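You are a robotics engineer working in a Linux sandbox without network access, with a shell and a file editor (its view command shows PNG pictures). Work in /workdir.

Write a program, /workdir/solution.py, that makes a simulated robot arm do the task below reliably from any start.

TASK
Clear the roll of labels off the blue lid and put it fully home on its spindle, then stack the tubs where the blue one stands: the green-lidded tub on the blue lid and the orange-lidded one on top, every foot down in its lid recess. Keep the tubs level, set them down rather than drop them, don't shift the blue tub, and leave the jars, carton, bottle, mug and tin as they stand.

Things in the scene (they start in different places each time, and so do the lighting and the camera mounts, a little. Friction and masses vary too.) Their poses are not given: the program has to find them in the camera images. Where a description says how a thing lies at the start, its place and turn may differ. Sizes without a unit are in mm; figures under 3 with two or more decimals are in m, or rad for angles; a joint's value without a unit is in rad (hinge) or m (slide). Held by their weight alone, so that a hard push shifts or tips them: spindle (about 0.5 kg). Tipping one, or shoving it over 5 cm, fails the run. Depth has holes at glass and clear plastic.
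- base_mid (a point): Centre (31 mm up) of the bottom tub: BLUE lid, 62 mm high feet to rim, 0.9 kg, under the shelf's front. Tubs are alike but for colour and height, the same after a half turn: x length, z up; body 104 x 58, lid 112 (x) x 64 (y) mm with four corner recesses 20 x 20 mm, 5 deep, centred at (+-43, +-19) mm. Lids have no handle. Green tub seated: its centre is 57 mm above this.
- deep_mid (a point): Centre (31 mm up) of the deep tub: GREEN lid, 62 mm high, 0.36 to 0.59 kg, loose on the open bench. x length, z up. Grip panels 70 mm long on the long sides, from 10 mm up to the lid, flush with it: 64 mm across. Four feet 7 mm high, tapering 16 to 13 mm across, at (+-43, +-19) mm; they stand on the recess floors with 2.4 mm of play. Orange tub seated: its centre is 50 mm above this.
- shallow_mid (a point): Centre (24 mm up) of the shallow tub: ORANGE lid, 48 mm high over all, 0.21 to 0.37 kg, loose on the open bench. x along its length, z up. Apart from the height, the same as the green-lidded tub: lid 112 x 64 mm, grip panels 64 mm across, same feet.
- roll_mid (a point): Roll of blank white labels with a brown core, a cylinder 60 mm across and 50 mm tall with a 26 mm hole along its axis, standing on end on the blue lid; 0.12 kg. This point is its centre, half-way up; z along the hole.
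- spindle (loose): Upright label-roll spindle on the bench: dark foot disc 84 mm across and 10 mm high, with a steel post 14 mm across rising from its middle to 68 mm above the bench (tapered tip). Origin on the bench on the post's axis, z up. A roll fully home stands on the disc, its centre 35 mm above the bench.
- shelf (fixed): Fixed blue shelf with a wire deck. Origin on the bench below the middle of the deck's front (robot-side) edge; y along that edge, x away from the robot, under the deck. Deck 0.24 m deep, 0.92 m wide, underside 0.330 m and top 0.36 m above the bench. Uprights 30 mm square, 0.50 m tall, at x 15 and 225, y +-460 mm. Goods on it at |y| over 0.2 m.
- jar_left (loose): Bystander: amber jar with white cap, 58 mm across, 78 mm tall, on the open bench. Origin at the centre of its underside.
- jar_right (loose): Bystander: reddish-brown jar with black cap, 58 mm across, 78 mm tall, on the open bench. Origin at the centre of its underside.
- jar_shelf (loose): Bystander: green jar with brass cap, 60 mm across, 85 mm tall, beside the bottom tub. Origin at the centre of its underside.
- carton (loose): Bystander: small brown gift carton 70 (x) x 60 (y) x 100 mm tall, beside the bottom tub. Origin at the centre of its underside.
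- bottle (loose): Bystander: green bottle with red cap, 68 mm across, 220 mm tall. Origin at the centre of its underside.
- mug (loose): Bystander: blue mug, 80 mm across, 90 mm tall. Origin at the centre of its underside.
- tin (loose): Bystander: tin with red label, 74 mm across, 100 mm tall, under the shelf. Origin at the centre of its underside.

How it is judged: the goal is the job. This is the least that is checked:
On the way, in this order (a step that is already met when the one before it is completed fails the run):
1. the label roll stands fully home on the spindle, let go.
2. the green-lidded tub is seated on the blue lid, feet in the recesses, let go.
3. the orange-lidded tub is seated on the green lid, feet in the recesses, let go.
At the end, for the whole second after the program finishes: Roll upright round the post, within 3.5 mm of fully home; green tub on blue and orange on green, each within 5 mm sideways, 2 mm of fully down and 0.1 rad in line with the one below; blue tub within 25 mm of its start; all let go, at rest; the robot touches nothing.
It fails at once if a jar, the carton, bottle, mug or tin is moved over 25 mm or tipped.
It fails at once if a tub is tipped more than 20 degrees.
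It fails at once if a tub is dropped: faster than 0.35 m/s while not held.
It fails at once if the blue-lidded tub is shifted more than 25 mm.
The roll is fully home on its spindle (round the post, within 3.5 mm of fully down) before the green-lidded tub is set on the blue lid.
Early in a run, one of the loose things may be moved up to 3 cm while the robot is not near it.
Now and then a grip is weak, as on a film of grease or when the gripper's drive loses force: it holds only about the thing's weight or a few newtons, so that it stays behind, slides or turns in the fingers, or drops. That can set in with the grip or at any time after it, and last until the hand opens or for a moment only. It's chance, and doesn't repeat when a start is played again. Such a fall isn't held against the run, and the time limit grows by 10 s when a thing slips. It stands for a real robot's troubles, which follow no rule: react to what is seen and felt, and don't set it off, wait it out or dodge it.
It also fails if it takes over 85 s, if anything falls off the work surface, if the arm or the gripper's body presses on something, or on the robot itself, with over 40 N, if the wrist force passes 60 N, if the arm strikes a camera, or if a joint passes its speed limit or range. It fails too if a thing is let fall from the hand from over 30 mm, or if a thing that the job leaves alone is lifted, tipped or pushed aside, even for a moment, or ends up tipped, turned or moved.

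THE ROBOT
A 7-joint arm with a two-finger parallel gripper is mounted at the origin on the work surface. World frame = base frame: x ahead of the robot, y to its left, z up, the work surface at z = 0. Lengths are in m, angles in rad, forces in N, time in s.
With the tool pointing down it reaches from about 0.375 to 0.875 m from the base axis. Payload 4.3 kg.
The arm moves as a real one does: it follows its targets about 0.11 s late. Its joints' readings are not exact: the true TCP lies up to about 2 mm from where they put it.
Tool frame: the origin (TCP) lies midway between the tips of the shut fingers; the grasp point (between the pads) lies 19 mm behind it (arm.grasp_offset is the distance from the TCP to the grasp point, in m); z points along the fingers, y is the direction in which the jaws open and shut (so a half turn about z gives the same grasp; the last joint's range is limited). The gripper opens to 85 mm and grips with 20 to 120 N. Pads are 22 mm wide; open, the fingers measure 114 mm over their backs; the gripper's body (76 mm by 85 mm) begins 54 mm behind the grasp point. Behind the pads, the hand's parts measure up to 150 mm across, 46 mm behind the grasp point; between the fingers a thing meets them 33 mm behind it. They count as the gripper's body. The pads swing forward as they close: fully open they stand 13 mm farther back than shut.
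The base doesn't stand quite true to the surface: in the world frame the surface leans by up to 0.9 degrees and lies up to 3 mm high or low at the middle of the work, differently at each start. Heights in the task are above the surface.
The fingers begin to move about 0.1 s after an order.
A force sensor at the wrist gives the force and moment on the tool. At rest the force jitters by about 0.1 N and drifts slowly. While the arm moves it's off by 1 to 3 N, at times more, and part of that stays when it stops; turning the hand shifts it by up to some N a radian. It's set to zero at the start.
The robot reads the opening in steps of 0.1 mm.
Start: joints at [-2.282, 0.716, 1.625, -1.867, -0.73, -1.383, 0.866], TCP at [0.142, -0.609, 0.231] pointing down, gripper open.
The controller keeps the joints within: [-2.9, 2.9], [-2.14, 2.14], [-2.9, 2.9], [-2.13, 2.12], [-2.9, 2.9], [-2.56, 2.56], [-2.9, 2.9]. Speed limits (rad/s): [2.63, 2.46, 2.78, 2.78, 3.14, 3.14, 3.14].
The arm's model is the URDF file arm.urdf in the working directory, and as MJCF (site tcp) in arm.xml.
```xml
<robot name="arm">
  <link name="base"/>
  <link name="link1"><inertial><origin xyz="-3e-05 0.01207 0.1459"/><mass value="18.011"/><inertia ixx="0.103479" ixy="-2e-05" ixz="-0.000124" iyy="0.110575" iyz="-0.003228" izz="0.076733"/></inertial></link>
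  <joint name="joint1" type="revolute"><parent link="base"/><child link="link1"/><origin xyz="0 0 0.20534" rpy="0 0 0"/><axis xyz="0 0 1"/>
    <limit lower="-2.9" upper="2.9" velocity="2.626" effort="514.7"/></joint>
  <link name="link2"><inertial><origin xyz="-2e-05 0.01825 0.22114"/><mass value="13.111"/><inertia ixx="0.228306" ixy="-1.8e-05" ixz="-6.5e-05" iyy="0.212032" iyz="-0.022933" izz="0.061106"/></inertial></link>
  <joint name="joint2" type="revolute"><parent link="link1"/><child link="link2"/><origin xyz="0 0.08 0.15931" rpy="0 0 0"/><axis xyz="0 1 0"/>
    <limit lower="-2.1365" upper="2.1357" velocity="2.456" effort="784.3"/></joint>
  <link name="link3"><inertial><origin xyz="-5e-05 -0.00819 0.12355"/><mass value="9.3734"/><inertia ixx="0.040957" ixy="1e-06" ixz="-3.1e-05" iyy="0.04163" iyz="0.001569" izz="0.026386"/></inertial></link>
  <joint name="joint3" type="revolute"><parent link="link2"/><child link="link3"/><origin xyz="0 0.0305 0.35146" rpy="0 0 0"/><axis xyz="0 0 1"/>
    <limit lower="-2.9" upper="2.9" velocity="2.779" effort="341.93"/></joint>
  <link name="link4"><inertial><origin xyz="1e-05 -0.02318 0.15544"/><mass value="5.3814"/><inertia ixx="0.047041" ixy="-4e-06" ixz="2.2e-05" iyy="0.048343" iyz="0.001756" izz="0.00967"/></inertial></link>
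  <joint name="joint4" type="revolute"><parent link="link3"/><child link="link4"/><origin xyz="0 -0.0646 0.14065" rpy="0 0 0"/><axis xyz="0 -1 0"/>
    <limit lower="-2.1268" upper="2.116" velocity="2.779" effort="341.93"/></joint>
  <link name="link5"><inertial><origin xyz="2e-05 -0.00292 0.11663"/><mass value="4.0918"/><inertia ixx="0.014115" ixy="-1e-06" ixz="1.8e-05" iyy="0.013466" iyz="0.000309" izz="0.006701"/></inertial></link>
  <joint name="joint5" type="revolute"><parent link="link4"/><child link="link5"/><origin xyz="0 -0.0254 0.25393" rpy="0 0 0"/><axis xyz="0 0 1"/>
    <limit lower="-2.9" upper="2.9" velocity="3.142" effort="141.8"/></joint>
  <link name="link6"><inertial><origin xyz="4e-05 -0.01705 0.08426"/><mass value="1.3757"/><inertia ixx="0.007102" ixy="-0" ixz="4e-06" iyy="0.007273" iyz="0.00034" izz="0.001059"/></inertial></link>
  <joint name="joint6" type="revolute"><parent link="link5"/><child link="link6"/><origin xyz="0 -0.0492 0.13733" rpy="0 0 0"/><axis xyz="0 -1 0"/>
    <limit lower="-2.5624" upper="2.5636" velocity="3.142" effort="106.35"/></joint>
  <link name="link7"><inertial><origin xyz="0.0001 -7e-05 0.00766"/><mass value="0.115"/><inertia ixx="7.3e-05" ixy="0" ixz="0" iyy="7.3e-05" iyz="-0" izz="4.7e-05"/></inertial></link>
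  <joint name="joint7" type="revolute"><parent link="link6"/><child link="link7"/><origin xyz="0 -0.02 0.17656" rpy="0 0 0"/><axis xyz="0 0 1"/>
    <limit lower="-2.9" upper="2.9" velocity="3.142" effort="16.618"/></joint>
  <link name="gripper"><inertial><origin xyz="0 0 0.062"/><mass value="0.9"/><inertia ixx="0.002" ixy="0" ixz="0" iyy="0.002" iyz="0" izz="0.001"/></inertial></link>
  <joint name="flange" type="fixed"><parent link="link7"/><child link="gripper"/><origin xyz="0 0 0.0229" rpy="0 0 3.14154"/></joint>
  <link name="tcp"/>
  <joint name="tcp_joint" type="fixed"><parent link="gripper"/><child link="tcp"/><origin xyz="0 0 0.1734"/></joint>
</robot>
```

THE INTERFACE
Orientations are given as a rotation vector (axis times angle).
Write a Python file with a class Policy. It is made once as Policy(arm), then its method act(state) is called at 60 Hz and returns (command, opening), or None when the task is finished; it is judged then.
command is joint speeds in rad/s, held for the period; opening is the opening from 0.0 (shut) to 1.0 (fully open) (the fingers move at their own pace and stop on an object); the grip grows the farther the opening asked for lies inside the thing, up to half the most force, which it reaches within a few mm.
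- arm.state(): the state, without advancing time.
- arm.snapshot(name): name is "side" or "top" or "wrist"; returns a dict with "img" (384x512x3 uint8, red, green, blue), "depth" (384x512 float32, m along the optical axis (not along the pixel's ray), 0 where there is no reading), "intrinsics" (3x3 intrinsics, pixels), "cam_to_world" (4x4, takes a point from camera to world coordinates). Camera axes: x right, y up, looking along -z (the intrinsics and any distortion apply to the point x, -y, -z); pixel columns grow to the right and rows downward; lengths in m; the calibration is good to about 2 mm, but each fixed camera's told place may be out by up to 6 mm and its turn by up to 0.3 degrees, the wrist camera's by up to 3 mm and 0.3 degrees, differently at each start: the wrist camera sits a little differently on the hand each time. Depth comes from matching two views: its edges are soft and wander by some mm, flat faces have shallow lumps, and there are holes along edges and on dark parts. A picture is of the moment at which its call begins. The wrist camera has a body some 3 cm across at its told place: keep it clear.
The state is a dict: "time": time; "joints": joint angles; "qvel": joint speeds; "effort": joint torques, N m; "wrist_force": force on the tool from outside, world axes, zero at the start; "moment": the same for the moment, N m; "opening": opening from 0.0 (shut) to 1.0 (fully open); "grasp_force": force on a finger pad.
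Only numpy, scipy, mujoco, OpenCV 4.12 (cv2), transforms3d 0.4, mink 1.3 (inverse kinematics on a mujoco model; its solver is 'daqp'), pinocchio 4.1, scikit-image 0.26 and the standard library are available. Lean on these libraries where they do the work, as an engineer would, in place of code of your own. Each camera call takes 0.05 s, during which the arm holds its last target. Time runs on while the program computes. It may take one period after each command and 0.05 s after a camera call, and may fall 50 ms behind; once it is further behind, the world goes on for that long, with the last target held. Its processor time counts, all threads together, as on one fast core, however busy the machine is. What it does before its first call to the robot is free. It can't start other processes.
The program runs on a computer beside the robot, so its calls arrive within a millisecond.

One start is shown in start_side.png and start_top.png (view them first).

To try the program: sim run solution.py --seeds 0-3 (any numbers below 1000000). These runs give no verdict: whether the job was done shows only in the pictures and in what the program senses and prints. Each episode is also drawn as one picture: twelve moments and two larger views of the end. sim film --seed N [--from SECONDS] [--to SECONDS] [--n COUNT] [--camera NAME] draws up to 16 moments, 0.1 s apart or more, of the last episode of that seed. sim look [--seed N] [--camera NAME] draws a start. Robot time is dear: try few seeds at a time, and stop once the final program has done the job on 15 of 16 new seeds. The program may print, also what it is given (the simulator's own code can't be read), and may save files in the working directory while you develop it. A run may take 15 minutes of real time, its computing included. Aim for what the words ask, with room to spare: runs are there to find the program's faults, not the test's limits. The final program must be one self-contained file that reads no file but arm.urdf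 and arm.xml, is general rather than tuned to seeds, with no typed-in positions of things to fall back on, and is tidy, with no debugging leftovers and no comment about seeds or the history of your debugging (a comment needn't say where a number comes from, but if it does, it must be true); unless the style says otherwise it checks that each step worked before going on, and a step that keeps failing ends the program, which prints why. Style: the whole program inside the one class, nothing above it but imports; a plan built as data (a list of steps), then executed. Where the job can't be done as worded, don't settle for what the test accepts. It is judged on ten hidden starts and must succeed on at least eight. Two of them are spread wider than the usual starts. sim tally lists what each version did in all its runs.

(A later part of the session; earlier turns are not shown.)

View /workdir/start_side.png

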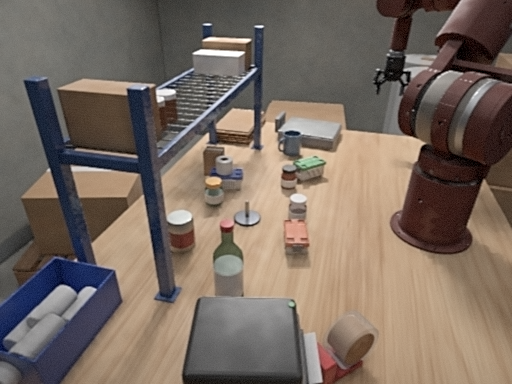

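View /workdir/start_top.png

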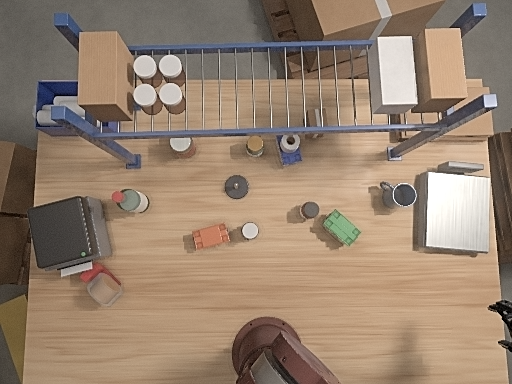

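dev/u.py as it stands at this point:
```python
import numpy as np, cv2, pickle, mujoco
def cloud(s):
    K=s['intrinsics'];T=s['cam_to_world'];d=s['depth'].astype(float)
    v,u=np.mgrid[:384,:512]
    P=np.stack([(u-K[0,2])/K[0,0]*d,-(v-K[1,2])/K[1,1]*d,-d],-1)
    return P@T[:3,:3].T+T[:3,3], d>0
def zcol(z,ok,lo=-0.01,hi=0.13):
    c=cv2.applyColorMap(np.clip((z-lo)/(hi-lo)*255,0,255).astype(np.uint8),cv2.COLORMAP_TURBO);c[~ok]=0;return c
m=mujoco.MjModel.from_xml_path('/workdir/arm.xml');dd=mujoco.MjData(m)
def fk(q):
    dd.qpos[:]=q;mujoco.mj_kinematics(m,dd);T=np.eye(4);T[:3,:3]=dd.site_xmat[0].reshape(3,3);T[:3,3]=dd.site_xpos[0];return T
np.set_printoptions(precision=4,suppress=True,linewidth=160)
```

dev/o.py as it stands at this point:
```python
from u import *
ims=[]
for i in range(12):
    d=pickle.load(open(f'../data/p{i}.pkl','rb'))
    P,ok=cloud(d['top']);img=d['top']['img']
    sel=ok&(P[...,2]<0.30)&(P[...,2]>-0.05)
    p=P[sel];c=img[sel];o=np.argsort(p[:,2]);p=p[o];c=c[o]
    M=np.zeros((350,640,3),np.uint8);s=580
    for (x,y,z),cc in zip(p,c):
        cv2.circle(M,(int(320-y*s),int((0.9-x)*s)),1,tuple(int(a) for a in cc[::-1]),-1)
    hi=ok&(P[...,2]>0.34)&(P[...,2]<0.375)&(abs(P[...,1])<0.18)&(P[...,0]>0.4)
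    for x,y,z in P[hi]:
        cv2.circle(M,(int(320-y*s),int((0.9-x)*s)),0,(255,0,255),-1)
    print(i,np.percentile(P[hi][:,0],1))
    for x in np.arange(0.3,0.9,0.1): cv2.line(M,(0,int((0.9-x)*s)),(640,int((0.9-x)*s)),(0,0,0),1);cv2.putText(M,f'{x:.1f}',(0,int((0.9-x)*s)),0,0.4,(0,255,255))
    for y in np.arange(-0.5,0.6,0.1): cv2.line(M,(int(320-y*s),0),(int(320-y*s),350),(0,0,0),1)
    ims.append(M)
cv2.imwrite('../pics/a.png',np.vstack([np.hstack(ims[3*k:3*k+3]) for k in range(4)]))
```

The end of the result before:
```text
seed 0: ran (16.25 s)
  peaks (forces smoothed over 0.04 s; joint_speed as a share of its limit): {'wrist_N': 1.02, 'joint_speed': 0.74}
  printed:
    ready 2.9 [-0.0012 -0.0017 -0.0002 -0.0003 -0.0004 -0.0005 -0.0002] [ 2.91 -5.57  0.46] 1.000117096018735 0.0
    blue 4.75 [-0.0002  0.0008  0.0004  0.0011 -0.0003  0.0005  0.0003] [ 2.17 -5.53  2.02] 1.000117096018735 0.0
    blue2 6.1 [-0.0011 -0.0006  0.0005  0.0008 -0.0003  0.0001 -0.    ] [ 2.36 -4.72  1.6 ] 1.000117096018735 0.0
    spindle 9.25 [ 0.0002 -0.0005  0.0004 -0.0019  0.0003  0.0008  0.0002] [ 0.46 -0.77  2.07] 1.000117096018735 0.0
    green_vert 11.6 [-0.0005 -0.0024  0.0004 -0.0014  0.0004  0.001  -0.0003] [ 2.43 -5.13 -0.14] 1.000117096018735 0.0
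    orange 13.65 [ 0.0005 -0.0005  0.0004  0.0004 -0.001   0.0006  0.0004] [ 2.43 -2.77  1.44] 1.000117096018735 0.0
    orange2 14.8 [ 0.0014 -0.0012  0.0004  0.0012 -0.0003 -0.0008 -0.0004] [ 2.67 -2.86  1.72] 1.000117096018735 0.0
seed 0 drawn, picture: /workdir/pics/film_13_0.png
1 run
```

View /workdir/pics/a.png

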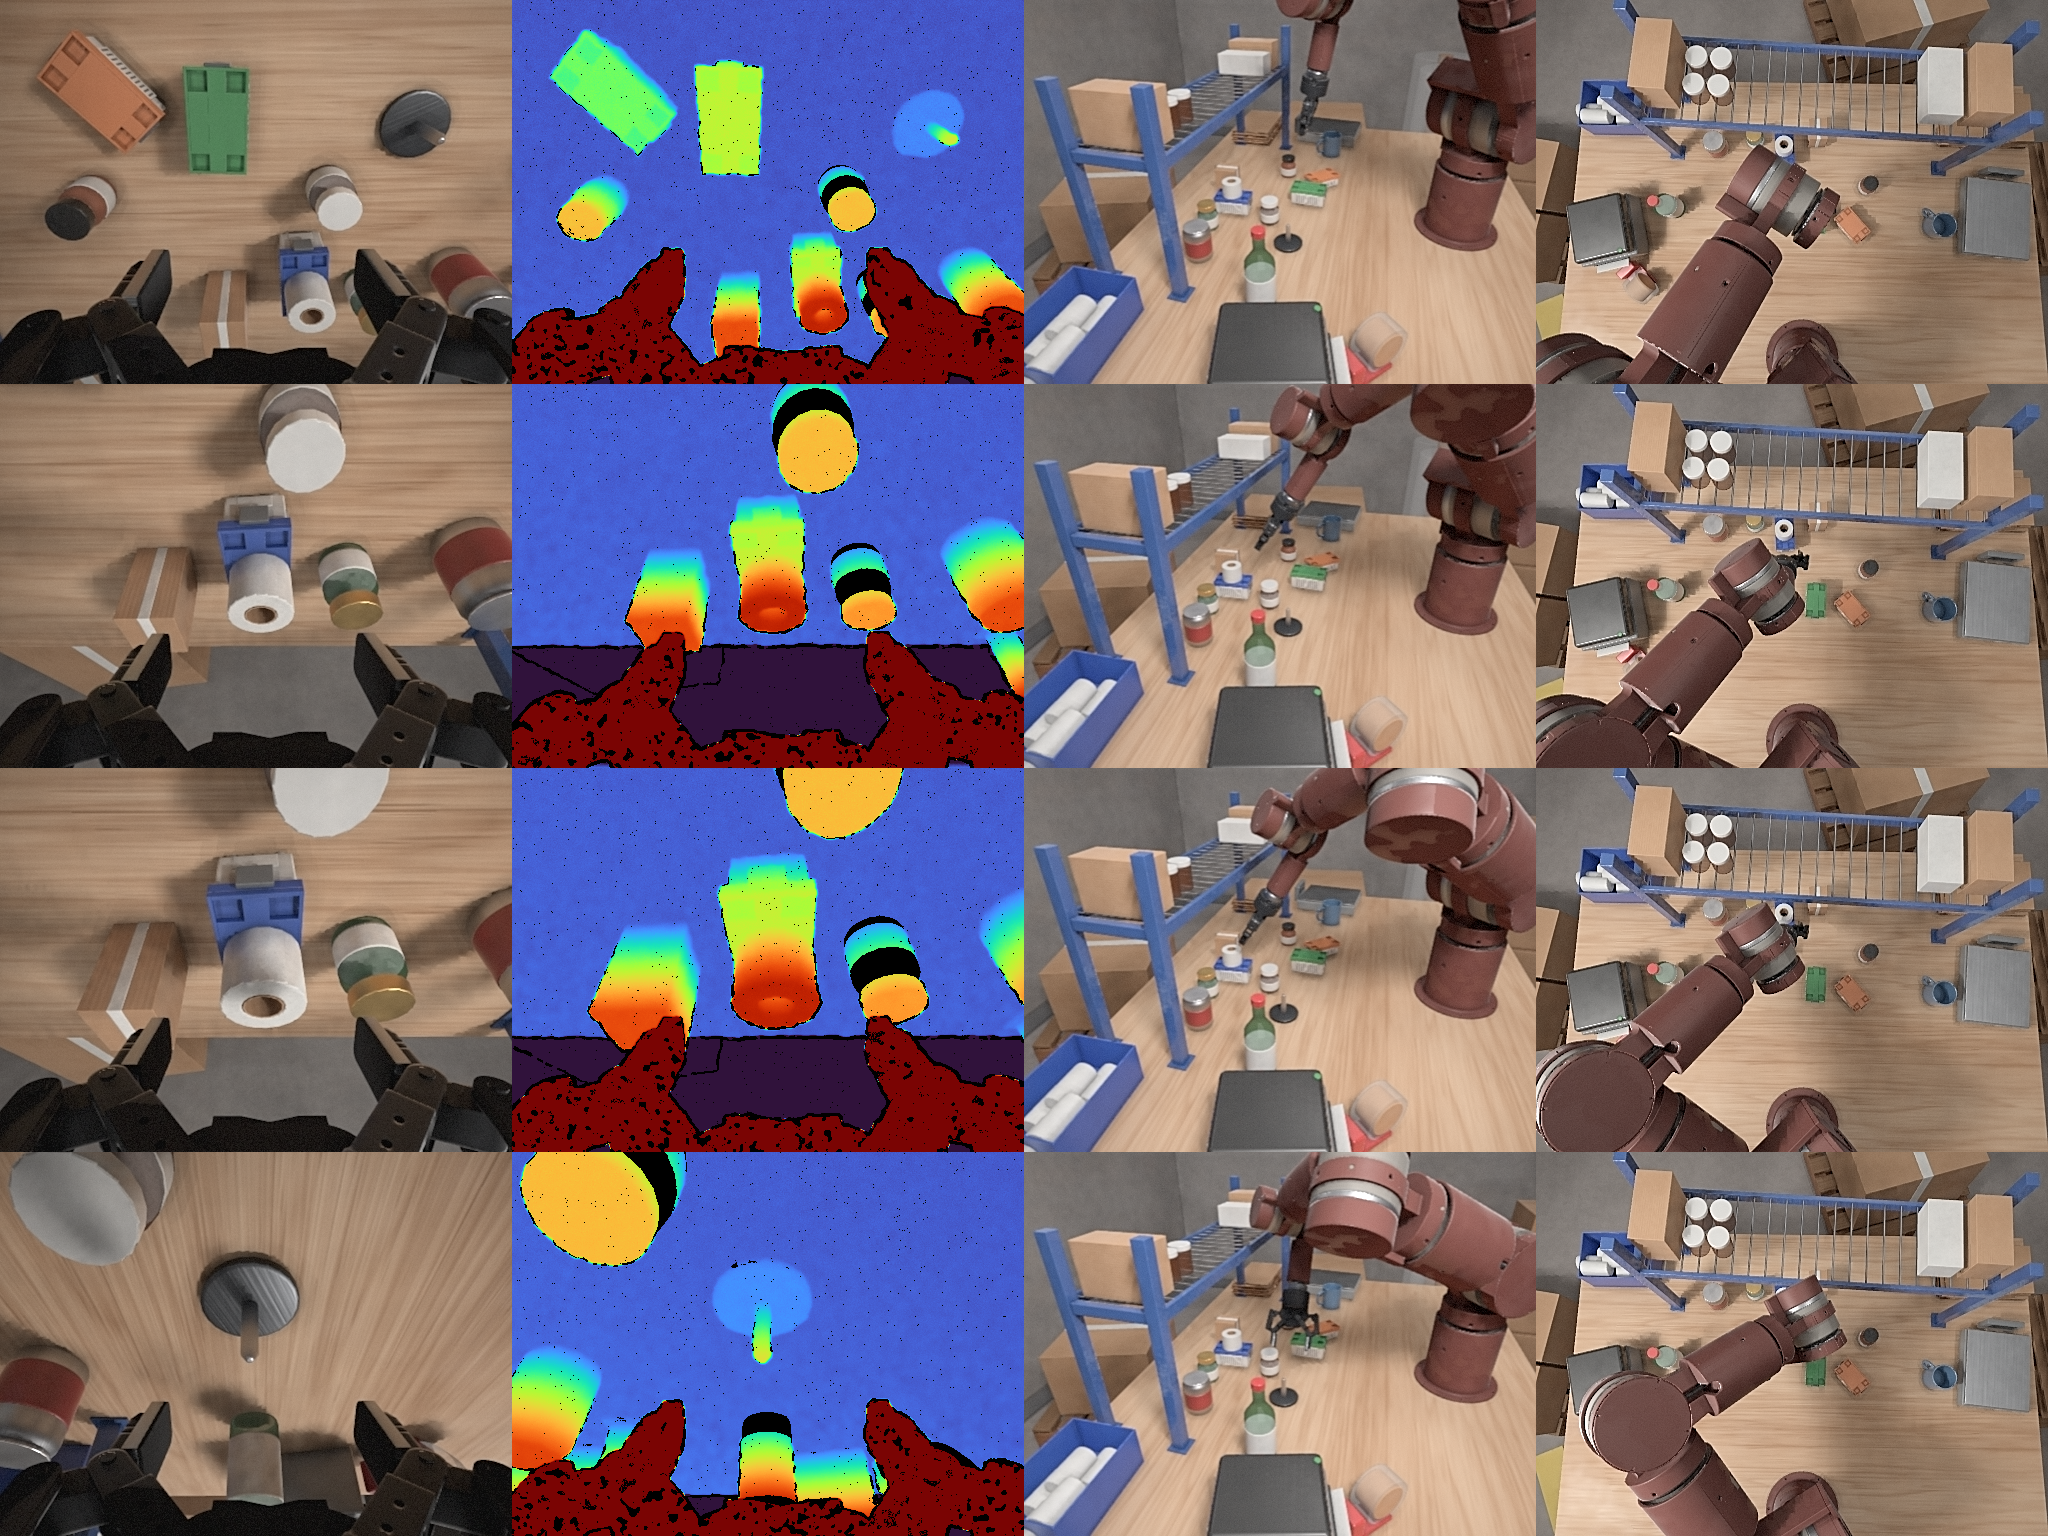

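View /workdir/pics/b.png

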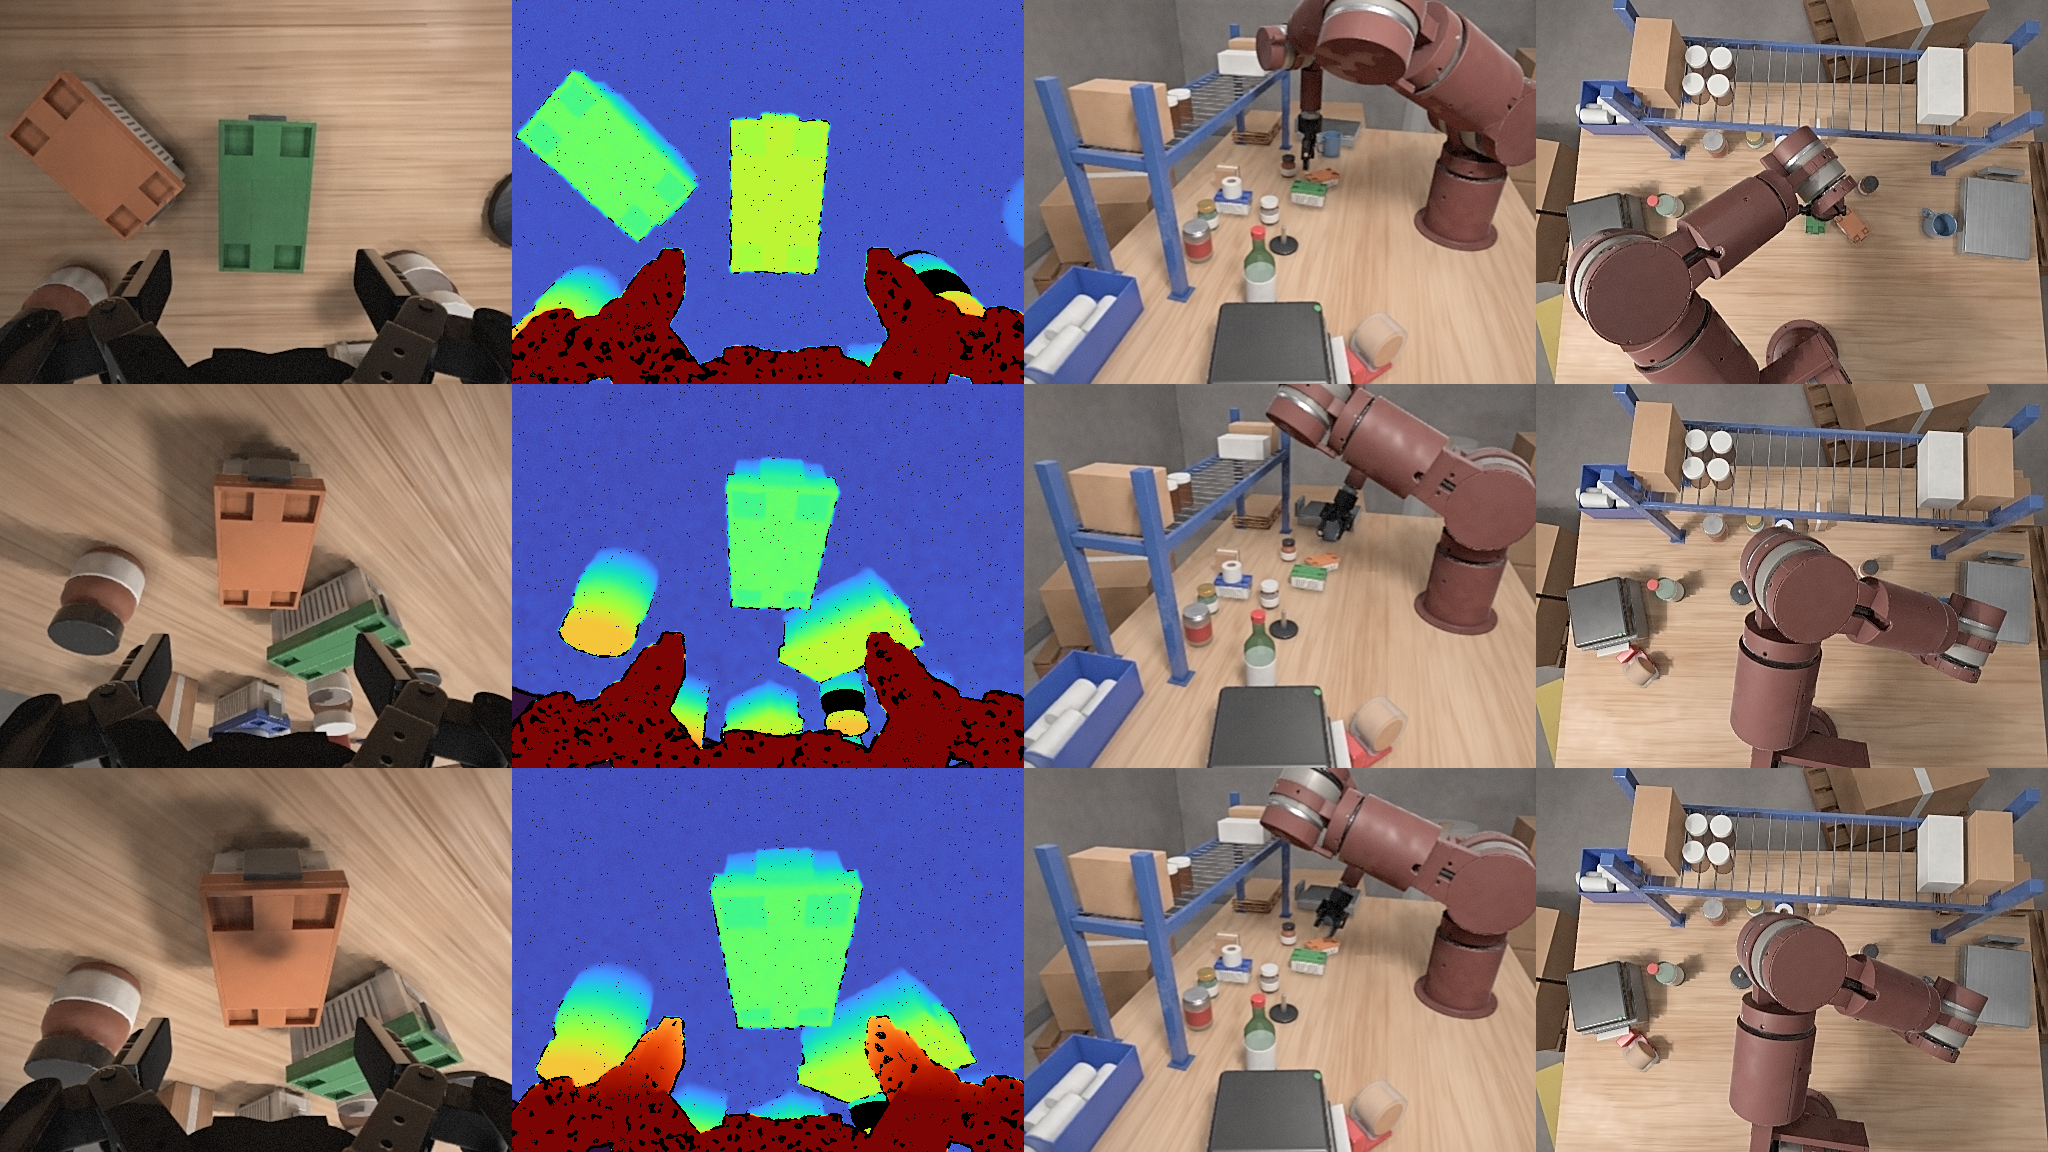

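```bash
cd /workdir/dev; cat > g.py <<'E'
from u import *
S,L=pickle.load(open('../data/m0.pkl','rb'))
t=np.array([s['time'] for s,q in L]);Q=np.array([s['joints'] for s,q in L]);C=np.array([q for s,q in L])
for i in list(range(140,178,3))+list(range(240,280,3)): print(round(t[i],3),(Q[i]-C[i])*1000,((fk(Q[i])-fk(C[i]))[:3,3]*1000).round(1),L[i][0]['wrist_force'].round(1))
# arm points in link frames
ims=[]
for b in (2,3,4,5,6,8):
    pts=[]
    for d in S:
        fk(d['st']['joints']);R=dd.xmat[b].reshape(3,3);o=dd.xpos[b]
        for c in ('top','side')+(('wrist',) if b==8 else ()):
            P,ok=cloud(d[c]);im=d[c]['img'].astype(int)
            ok&=cv2.erode(ok.astype(np.uint8),np.ones((3,3)))>0
            p=P[ok];col=im[ok];k=(p[:,2]>0.125)&(p[:,0]<0.6)
            pts.append(np.c_[(p[k]-o)@R,col[k]])
    p=np.vstack(pts)
    row=[]
    for ax in (0,1):
        s=900 if b!=8 else 2000;M=np.full((560,320,3),255,np.uint8)
        k=(abs(p[:,1-ax])<0.13)
        u=(160+p[k,ax]*s).astype(int);v=(430-p[k,2]*s).astype(int);g=(u>=0)&(u<320)&(v>=0)&(v<560)
        M[v[g],u[g]]=p[k][g][:,5:2:-1]
        for a in np.arange(-0.15,0.5,0.05):
            cv2.line(M,(int(160+a*s),0),(int(160+a*s),560),(255,0,0) if abs(a)<1e-6 else (0,200,0));cv2.line(M,(0,int(430-a*s)),(320,int(430-a*s)),(255,0,0) if abs(a)<1e-6 else (0,200,0))
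        cv2.putText(M,f'{b} {"xy"[ax]}',(5,20),0,.7,(0,0,0),2);row.append(M)
    ims.append(np.hstack(row))
cv2.imwrite('../pics/a.png',np.vstack([np.hstack(ims[:3]),np.hstack(ims[3:])]))
cv2.imwrite('../pics/b.png',np.hstack([cv2.resize(S[6]['wrist']['img'][50:290,170:380,::-1],None,fx=4,fy=4,interpolation=0),cv2.resize(S[2]['wrist']['img'][50:290,170:380,::-1],None,fx=4,fy=4,interpolation=0)]))
E
python g.py
```

View /workdir/pics/a.png

View /workdir/pics/b.png

```text
2.333 [-59.3512 -37.2355  53.9323  -5.2965 -33.0463 -11.1405 -37.8882] [-7.3 -7.1 -2.9] [ 3.2 -3.9  0.2]
2.383 [-44.4528 -29.0962  41.0279  -4.5945 -25.8761  -9.3405 -29.9298] [-6.4 -5.3 -2.6] [ 2.4 -5.1 -0.2]
2.433 [-29.3839 -20.5717  27.9592  -3.8923 -18.6147  -7.521  -21.8585] [-5.3 -3.4 -2. ] [ 3.  -4.7  0.1]
2.483 [-14.1987 -11.7961  14.7782  -3.1863 -11.2798  -5.6819 -13.7021] [-4.1 -1.3 -1.2] [ 2.6 -5.2  0. ]
2.533 [-2.1436 -4.7012  4.3487 -2.5739 -5.4007 -4.0818 -7.0833] [-3.1  0.3 -0.5] [ 1.7 -5.   0.9]
2.583 [ 3.483  -1.157  -0.4063 -2.0552 -2.3998 -2.8308 -3.533 ] [-2.3  1.2 -0.2] [ 3.  -4.9  0.6]
2.633 [ 4.1324 -0.565  -0.9397 -1.5989 -1.5628 -1.9755 -1.8264] [-1.7  1.3 -0.1] [ 2.9 -5.5  0.4]
2.683 [ 3.5092 -0.7018 -0.9344 -1.2152 -1.5406 -1.4736 -0.982 ] [-1.3  1.   0.1] [ 2.8 -5.3  0.2]
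2.733 [ 2.2739 -0.999  -0.9352 -0.8978 -1.5405 -1.1842 -0.5768] [-1.   0.4  0.3] [ 2.8 -5.2 -0.1]
2.783 [ 0.882  -1.3425 -0.889  -0.6466 -1.5399 -0.9545 -0.3658] [-0.8 -0.2  0.5] [ 3.  -5.3 -0.1]
2.833 [-0.2927 -1.6028 -0.625  -0.4504 -1.1625 -0.7465 -0.2536] [-0.5 -0.5  0.6] [ 2.7 -5.4  0.5]
2.883 [-1.0457 -1.7061 -0.2667 -0.2936 -0.5808 -0.5742 -0.1847] [-0.3 -0.6  0.5] [ 2.7 -5.6  0.4]
3.083 [-1.8558 -2.1564  0.338   0.5525 -1.7226 -1.9211  0.5233] [-0.4 -0.6  0.7] [ 3.1 -5.2  0.3]
4.15 [ -2.4013 -21.8494   0.4096  10.7358 -79.5146 -17.1131  59.4358] [-7.  -4.9  7.4] [ 2.7 -5.5  1.2]
4.2 [ -2.0763 -17.6942   0.4134   9.59   -66.1387 -12.818   50.7847] [-5.2 -3.9  6.2] [ 3.1 -5.7  2.1]
4.25 [ -1.9081 -13.1743   0.4166   8.4014 -50.9273  -8.8963  40.6246] [-3.3 -3.   4.8] [ 2.9 -5.8  2. ]
4.3 [ -1.8618  -8.3877   0.4187   7.1742 -34.2585  -5.3314  29.2366] [-1.3 -2.   3.5] [ 2.9 -5.4  1.4]
4.35 [ -1.8612  -3.5426   0.4223   5.9456 -17.0036  -2.1127  17.2709] [ 0.7 -1.   2.2] [ 2.4 -5.7  0.8]
4.4 [-1.86   -0.1894  0.4232  5.0126 -5.1775 -0.0965  8.8172] [ 2.  -0.3  1.2] [ 2.1 -5.   1.4]
4.45 [-1.8595  1.1333  0.4194  4.239  -0.5862  0.4976  4.4991] [ 2.3 -0.1  0.7] [ 2.7 -5.   1.3]
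4.5 [-1.7825  1.1596  0.4092  3.4989 -0.2642  0.504   2.3901] [ 1.9 -0.2  0.4] [ 2.5 -5.4  1.8]
4.55 [-1.4829  1.1633  0.4079  2.7862 -0.2641  0.5037  1.35  ] [ 1.5 -0.2  0.2] [ 2.5 -5.1  1.9]
4.6 [-1.0933  1.16    0.4054  2.1544 -0.263   0.5032  0.8326] [ 1.1 -0.2  0. ] [ 2.4 -5.2  1.9]
4.65 [-0.7121  1.1586  0.4092  1.6532 -0.2638  0.5024  0.5561] [ 0.8 -0.1 -0.1] [ 2.3 -5.3  1.7]
4.7 [-0.4022  1.0805  0.4059  1.2957 -0.2645  0.5029  0.3993] [ 0.6 -0.  -0.2] [ 2.1 -5.3  1.9]
4.75 [-0.0767  0.6704  0.4063  0.9569 -0.4319  0.5872  0.3944] [ 0.5  0.1 -0.1] [ 2.2 -5.5  2. ]
4.95 [ 1.6846 -3.1025  0.4041 -0.9183 -2.9079  1.855   1.6053] [-0.4  0.3  1. ] [ 2.3 -5.2  1.6]
```

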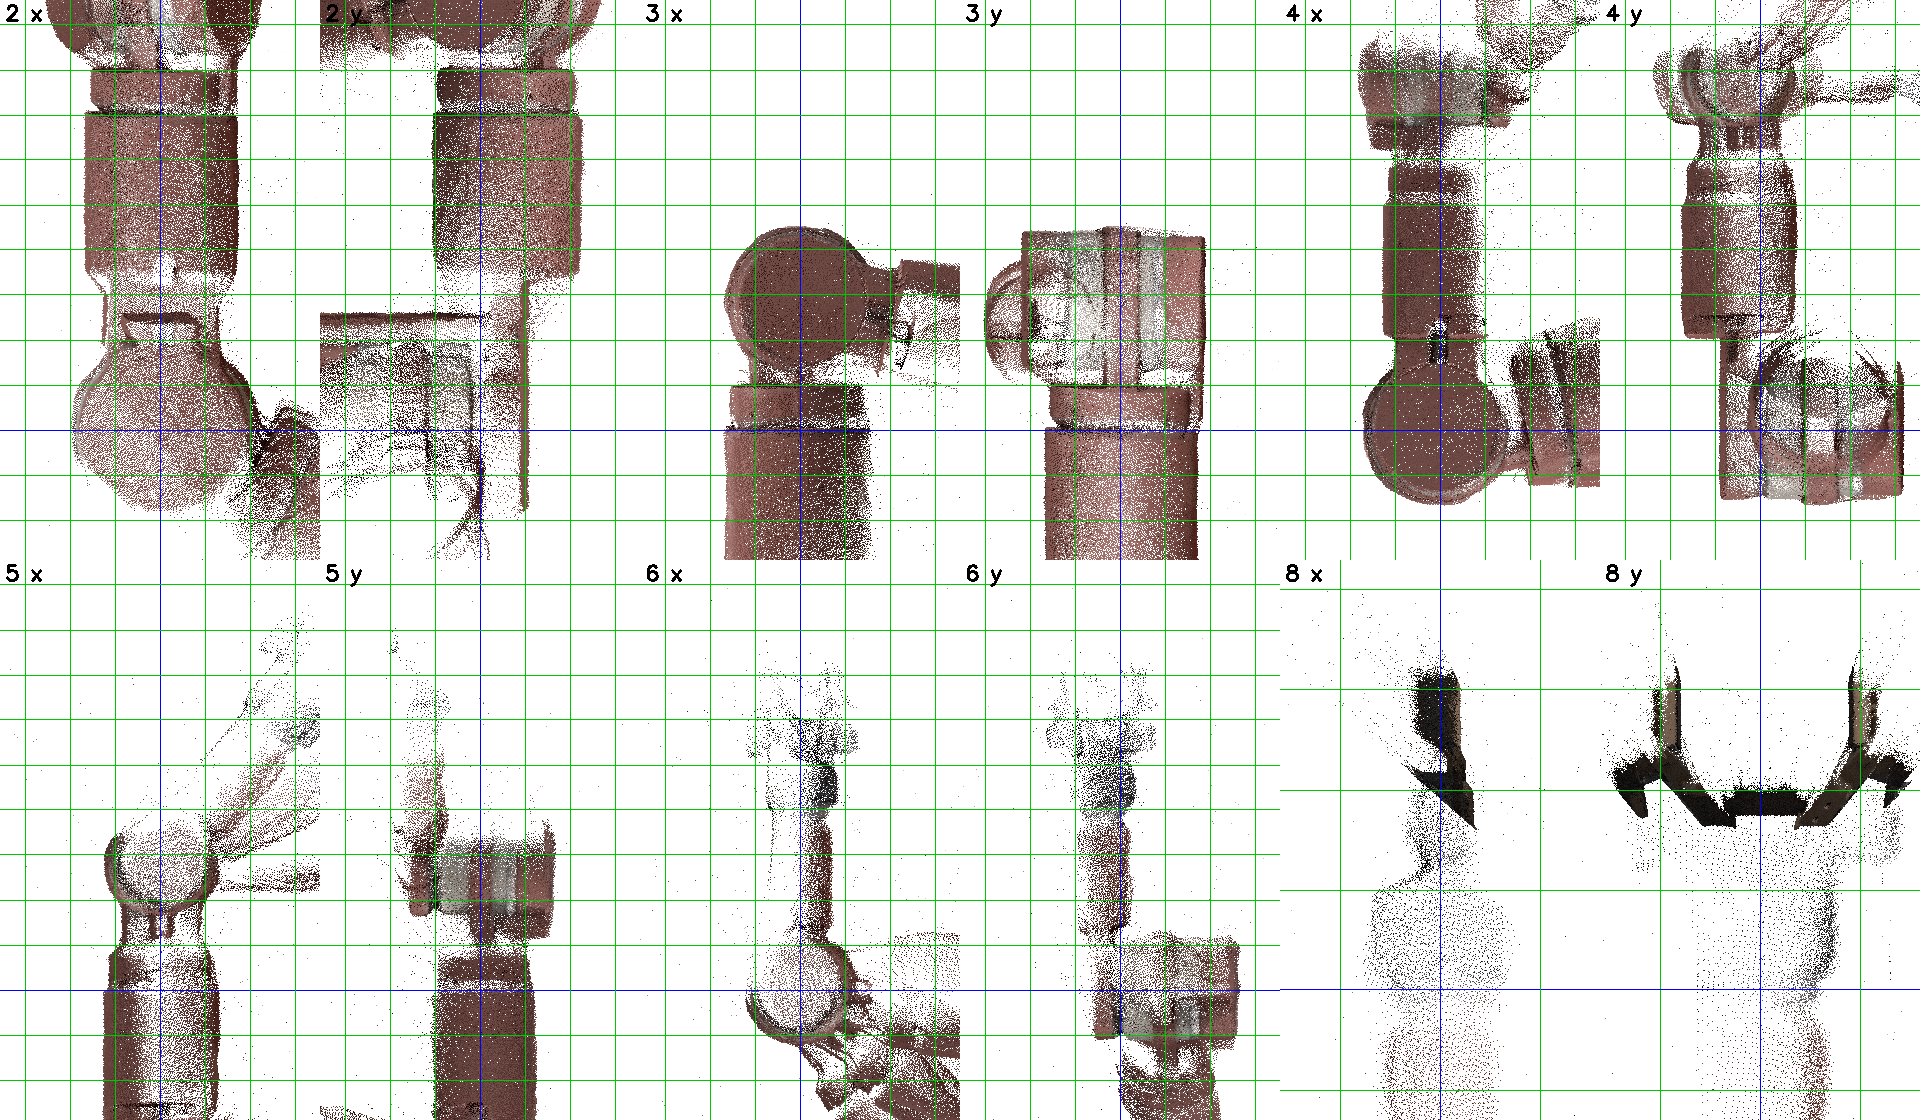

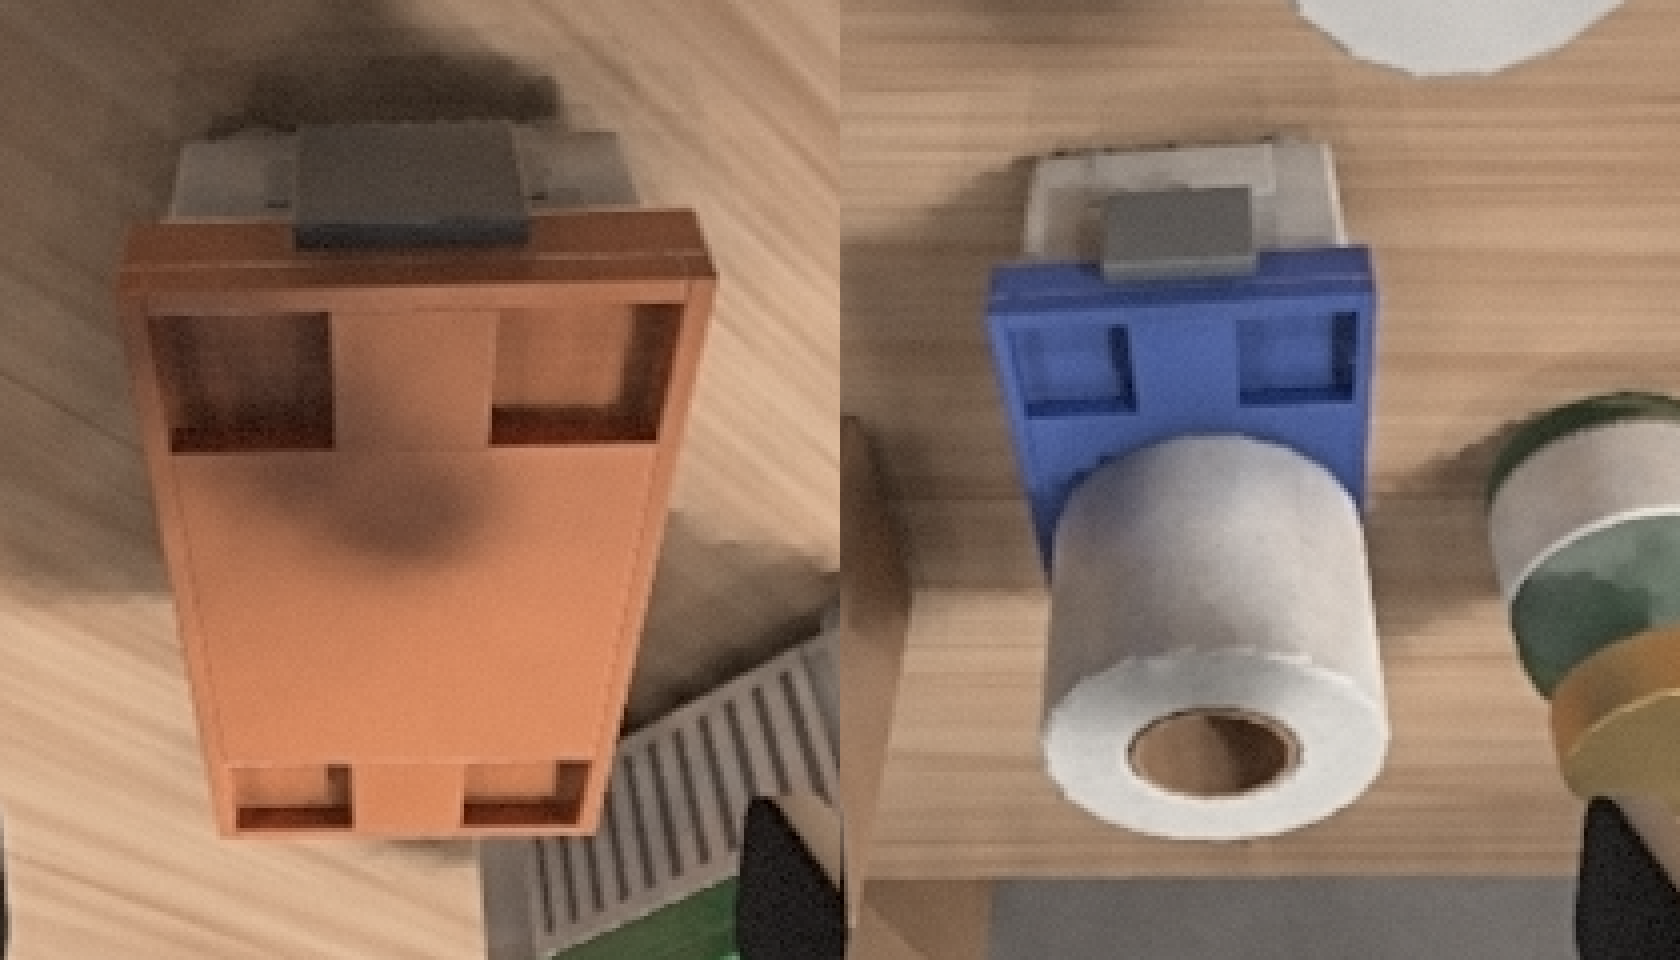

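```bash
cd /workdir/dev; cat > c.py <<'E'
from u import *
from scipy import ndimage as ni
rows=[]
for i in range(12):
    d=pickle.load(open(f'../data/p{i}.pkl','rb'))
    P,ok=cloud(d['top']);im=d['top']['img'];hsv=cv2.cvtColor(im,cv2.COLOR_RGB2HSV).astype(int)
    k=ok&(abs(P[...,2])<0.03)&(P[...,0]>0.25)&(abs(P[...,1])<0.5)&(P[...,0]<0.8)
    p=P[k];A=np.c_[p[:,:2],np.ones(len(p))];c=np.linalg.lstsq(A,p[:,2],rcond=None)[0]
    g=abs(A@c-p[:,2])<0.005;c=np.linalg.lstsq(A[g],p[g,2],rcond=None)[0]
    z=P[...,2]-P[...,:2]@c[:2]-c[2]
    f=im+4.;a=np.log(f[...,0]/f[...,1]);b=np.log(f[...,1]/f[...,2])
    print(i,'plane',c,'noise',(A@c-p[:,2])[g].std().round(4),'wood',np.percentile(a[k],[5,50,99]).round(2),np.percentile(b[k],[5,50,99]).round(2))
    reg=ok&(P[...,0]>0.3)&(abs(P[...,1])<0.43)&(P[...,0]<0.75)
    for nm,mk in (('o',(abs(z-.048)<.008)&(a>.35)),('g',(abs(z-.062)<.008)&(a<-.2)&(b>0)),('b',(abs(z-.062)<.008)&(b<-.25)),('roll',abs(z-.112)<.006),('sp',(abs(z-.01)<.008)&(a<.1))):
        l,n=ni.label(mk&reg);s=np.bincount(l.ravel());s[0]=0;mm=l==s.argmax()
        print('    ',nm,np.sort(s)[::-1][:2],np.percentile(a[mm],[5,50,95]).round(2),np.percentile(b[mm],[5,50,95]).round(2),np.median(f[mm],0),np.median(z[mm]).round(4))
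S,L=pickle.load(open('../data/m0.pkl','rb'))
r=[]
for j in (2,3,6):
    f=S[j]['wrist']['img']+4.;a=np.log(f[...,0]/f[...,1]);b=np.log(f[...,1]/f[...,2]);o=np.ones(a.shape,bool)
    r.append(np.hstack([zcol(a,o,-.7,.7),zcol(b,o,-.7,.7)]))
cv2.imwrite('../pics/a.png',np.vstack(r))
E
python c.py
```

View /workdir/pics/a.png

```text
0 plane [-0.0002  0.0076  0.0007] noise 0.0024 wood [0.13 0.18 0.25] [0.13 0.19 0.25]
     o [423  17] [0.36 0.38 0.46] [0.25 0.27 0.35] [187. 128.  97.] 0.0467
     g [518   0] [-0.51 -0.4  -0.28] [0.3  0.34 0.44] [ 92. 137.  98.] 0.0593
     b [119   7] [-0.27 -0.2  -0.08] [-0.55 -0.45 -0.34] [ 67.  82. 128.] 0.0591
     roll [49 40] [0.   0.03 0.1 ] [-0.01  0.03  0.08] [198. 197. 192.] 0.1089
     sp [340  36] [-0.02  0.    0.08] [-0.03 -0.01  0.07] [78. 77. 77.] 0.0091
1 plane [0.0046 0.0112 0.0024] noise 0.0023 wood [0.14 0.17 0.24] [0.17 0.22 0.29]
     o [539  11] [0.37 0.42 0.52] [0.27 0.32 0.43] [178. 117.  85.] 0.0459
     g [464   1] [-0.39 -0.28 -0.23] [0.25 0.28 0.37] [116. 155. 118.] 0.0605
     b [97 32] [-0.22 -0.13 -0.04] [-0.64 -0.45 -0.31] [49. 55. 85.] 0.0592
     roll [134  10] [0.02 0.03 0.08] [0.01 0.04 0.09] [162. 157. 151.] 0.1094
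     sp [311  19] [-0.02  0.    0.08] [-0.04 -0.02  0.07] [59. 57. 58.] 0.0092
2 plane [-0.0092  0.003  -0.0011] noise 0.0023 wood [0.11 0.15 0.21] [0.16 0.21 0.26]
     o [507  15] [0.37 0.42 0.49] [0.24 0.27 0.35] [190. 126.  96.] 0.0459
     g [546   1] [-0.47 -0.39 -0.28] [0.3  0.34 0.44] [105. 155. 110.] 0.0609
     b [135  17] [-0.27 -0.18 -0.09] [-0.52 -0.41 -0.29] [ 76.  92. 137.] 0.059
     roll [117  15] [0.   0.03 0.05] [-0.03  0.03  0.05] [205. 199. 195.] 0.1098
     sp [375  78] [-0.04 -0.01  0.08] [-0.03 -0.01  0.11] [86. 86. 86.] 0.0095
3 plane [ 0.0149 -0.0007 -0.0042] noise 0.0023 wood [0.12 0.15 0.22] [0.16 0.21 0.27]
     o [475   4] [0.36 0.41 0.54] [0.23 0.26 0.37] [140.  93.  72.] 0.0475
     g [485   1] [-0.45 -0.35 -0.26] [0.28 0.31 0.39] [100. 141. 103.] 0.0601
     b [156   4] [-0.27 -0.15 -0.06] [-0.56 -0.4  -0.3 ] [56.5 64.5 94. ] 0.0589
     roll [136   7] [0.   0.02 0.03] [-0.04  0.02  0.03] [191.5 189.  186. ] 0.1096
     sp [327  36] [-0.02  0.01  0.08] [-0.02  0.    0.08] [61. 60. 60.] 0.0086
4 plane [-0.0076 -0.0014  0.0039] noise 0.0024 wood [0.13 0.18 0.23] [0.14 0.2  0.26]
     o [459  11] [0.36 0.41 0.5 ] [0.19 0.21 0.29] [189. 126. 102.] 0.0466
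     g [551   0] [-0.48 -0.38 -0.26] [0.28 0.32 0.42] [103. 149. 108.] 0.0606
     b [159   1] [-0.25 -0.17 -0.09] [-0.48 -0.38 -0.3 ] [ 92. 108. 159.] 0.0604
     roll [106  10] [0.01 0.02 0.04] [-0.02  0.01  0.03] [216. 213. 212.] 0.1089
     sp [339  11] [-0.03  0.    0.08] [0.   0.01 0.11] [76. 77. 75.] 0.0104
5 plane [ 0.0044  0.012  -0.0064] noise 0.0023 wood [0.1  0.14 0.21] [0.13 0.19 0.26]
     o [442   1] [0.37 0.42 0.49] [0.21 0.23 0.28] [213. 140. 111.] 0.0466
     g [451   1] [-0.5  -0.42 -0.31] [0.31 0.34 0.42] [ 95. 142. 101.] 0.0598
     b [83 67] [-0.24 -0.17 -0.08] [-0.56 -0.44 -0.37] [ 74.  85. 132.] 0.0611
     roll [125   5] [0.03 0.05 0.06] [-0.03  0.03  0.05] [213. 204. 199.] 0.1097
     sp [290  63] [0.   0.02 0.08] [-0.03  0.    0.07] [68. 66. 66.] 0.0087
6 plane [-0.0077 -0.0002  0.0103] noise 0.0023 wood [0.14 0.17 0.22] [0.17 0.2  0.25]
     o [514  16] [0.36 0.4  0.47] [0.27 0.32 0.39] [180. 121.  88.] 0.0467
     g [487   0] [-0.36 -0.31 -0.23] [0.3  0.34 0.41] [104. 142. 101.] 0.0596
     b [134   0] [-0.1  -0.06  0.  ] [-0.39 -0.32 -0.27] [ 84.  89. 123.] 0.0593
     roll [138   2] [0.02 0.04 0.05] [0.02 0.07 0.08] [190. 183. 171.] 0.1098
     sp [91 28] [0.08 0.09 0.1 ] [0.03 0.05 0.06] [69. 63. 60.] 0.0085
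7 plane [ 0.0119  0.0114 -0.0038] noise 0.0023 wood [0.14 0.18 0.25] [0.16 0.22 0.28]
     o [451   6] [0.36 0.38 0.48] [0.24 0.27 0.37] [195. 134. 103.] 0.0467
     g [557   0] [-0.54 -0.42 -0.27] [0.3  0.35 0.45] [101. 154. 109.] 0.0601
     b [151   3] [-0.23 -0.13 -0.03] [-0.58 -0.41 -0.29] [ 63.  71. 107.] 0.0589
     roll [64 36] [0.02 0.03 0.06] [-0.01  0.02  0.05] [194. 190. 188.] 0.1087
     sp [333  36] [0.   0.01 0.09] [-0.04 -0.02  0.06] [78. 76. 77.] 0.0079
8 plane [-0.0042 -0.003   0.0089] noise 0.0024 wood [0.14 0.18 0.23] [0.16 0.2  0.25]
     o [498  11] [0.37 0.41 0.5 ] [0.25 0.29 0.37] [137.  91.  68.] 0.0461
     g [488   7] [-0.5  -0.39 -0.28] [0.3  0.34 0.47] [ 93. 138.  97.] 0.0604
     b [79 41] [-0.13 -0.09  0.  ] [-0.44 -0.35 -0.26] [ 71.  78. 111.] 0.0603
     roll [130  10] [0.02 0.03 0.06] [0.01 0.04 0.06] [209. 203. 196.] 0.1098
     sp [306  42] [-0.02  0.02  0.08] [-0.01  0.02  0.08] [60. 59. 58.] 0.0097
9 plane [-0.0085 -0.0069  0.0004] noise 0.0023 wood [0.14 0.18 0.25] [0.15 0.21 0.27]
     o [492  13] [0.36 0.42 0.51] [0.25 0.29 0.38] [200. 132.  99.] 0.0473
     g [501   0] [-0.43 -0.36 -0.27] [0.28 0.32 0.39] [116. 167. 122.] 0.0614
     b [62 58] [-0.24 -0.18 -0.1 ] [-0.52 -0.42 -0.35] [ 66.   77.5 116.5] 0.0604
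     roll [108   7] [0.   0.02 0.04] [-0.01  0.02  0.04] [210. 206. 202.] 0.1094
     sp [306  16] [-0.01  0.    0.07] [-0.04 -0.03  0.05] [75. 75. 77.] 0.0085
10 plane [-0.0109  0.0096  0.0031] noise 0.0023 wood [0.13 0.17 0.24] [0.16 0.22 0.28]
     o [491   2] [0.38 0.42 0.5 ] [0.23 0.26 0.33] [191. 125.  96.] 0.0456
     g [470   0] [-0.35 -0.3  -0.22] [0.29 0.32 0.38] [107. 145. 106.] 0.0618
     b [93 29] [-0.19 -0.14 -0.06] [-0.48 -0.4  -0.29] [ 75.  86. 127.] 0.0583
     roll [132   8] [0.   0.04 0.07] [-0.04  0.04  0.06] [198. 191. 184.] 0.1098
     sp [302  38] [0.03 0.05 0.09] [0.05 0.06 0.11] [91. 86. 81.] 0.0087
11 plane [ 0.0056 -0.0056 -0.0079] noise 0.0023 wood [0.14 0.19 0.26] [0.16 0.23 0.29]
     o [507  23] [0.38 0.45 0.52] [0.24 0.28 0.35] [210. 134. 102.] 0.0469
     g [498   0] [-0.53 -0.4  -0.28] [0.3  0.35 0.47] [ 95. 140. 100.] 0.0602
     b [166   6] [-0.28 -0.2  -0.08] [-0.53 -0.43 -0.3 ] [ 89. 106. 163.] 0.0586
     roll [112   8] [0.01 0.03 0.04] [0.02 0.06 0.07] [224.  218.5 206. ] 0.11
     sp [273  20] [0.   0.02 0.09] [-0.04 -0.02  0.04] [56. 54. 55.] 0.0115
```

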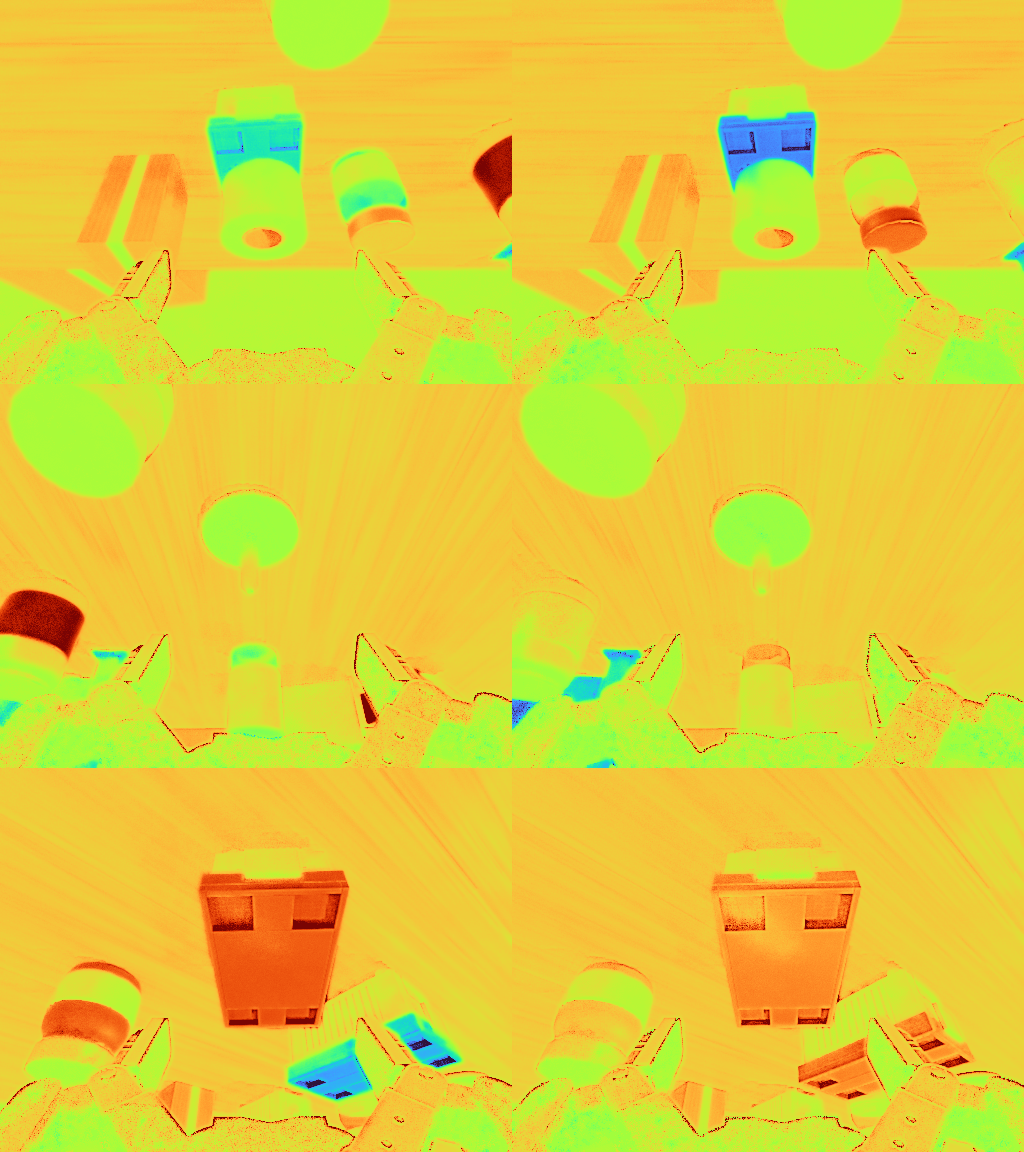

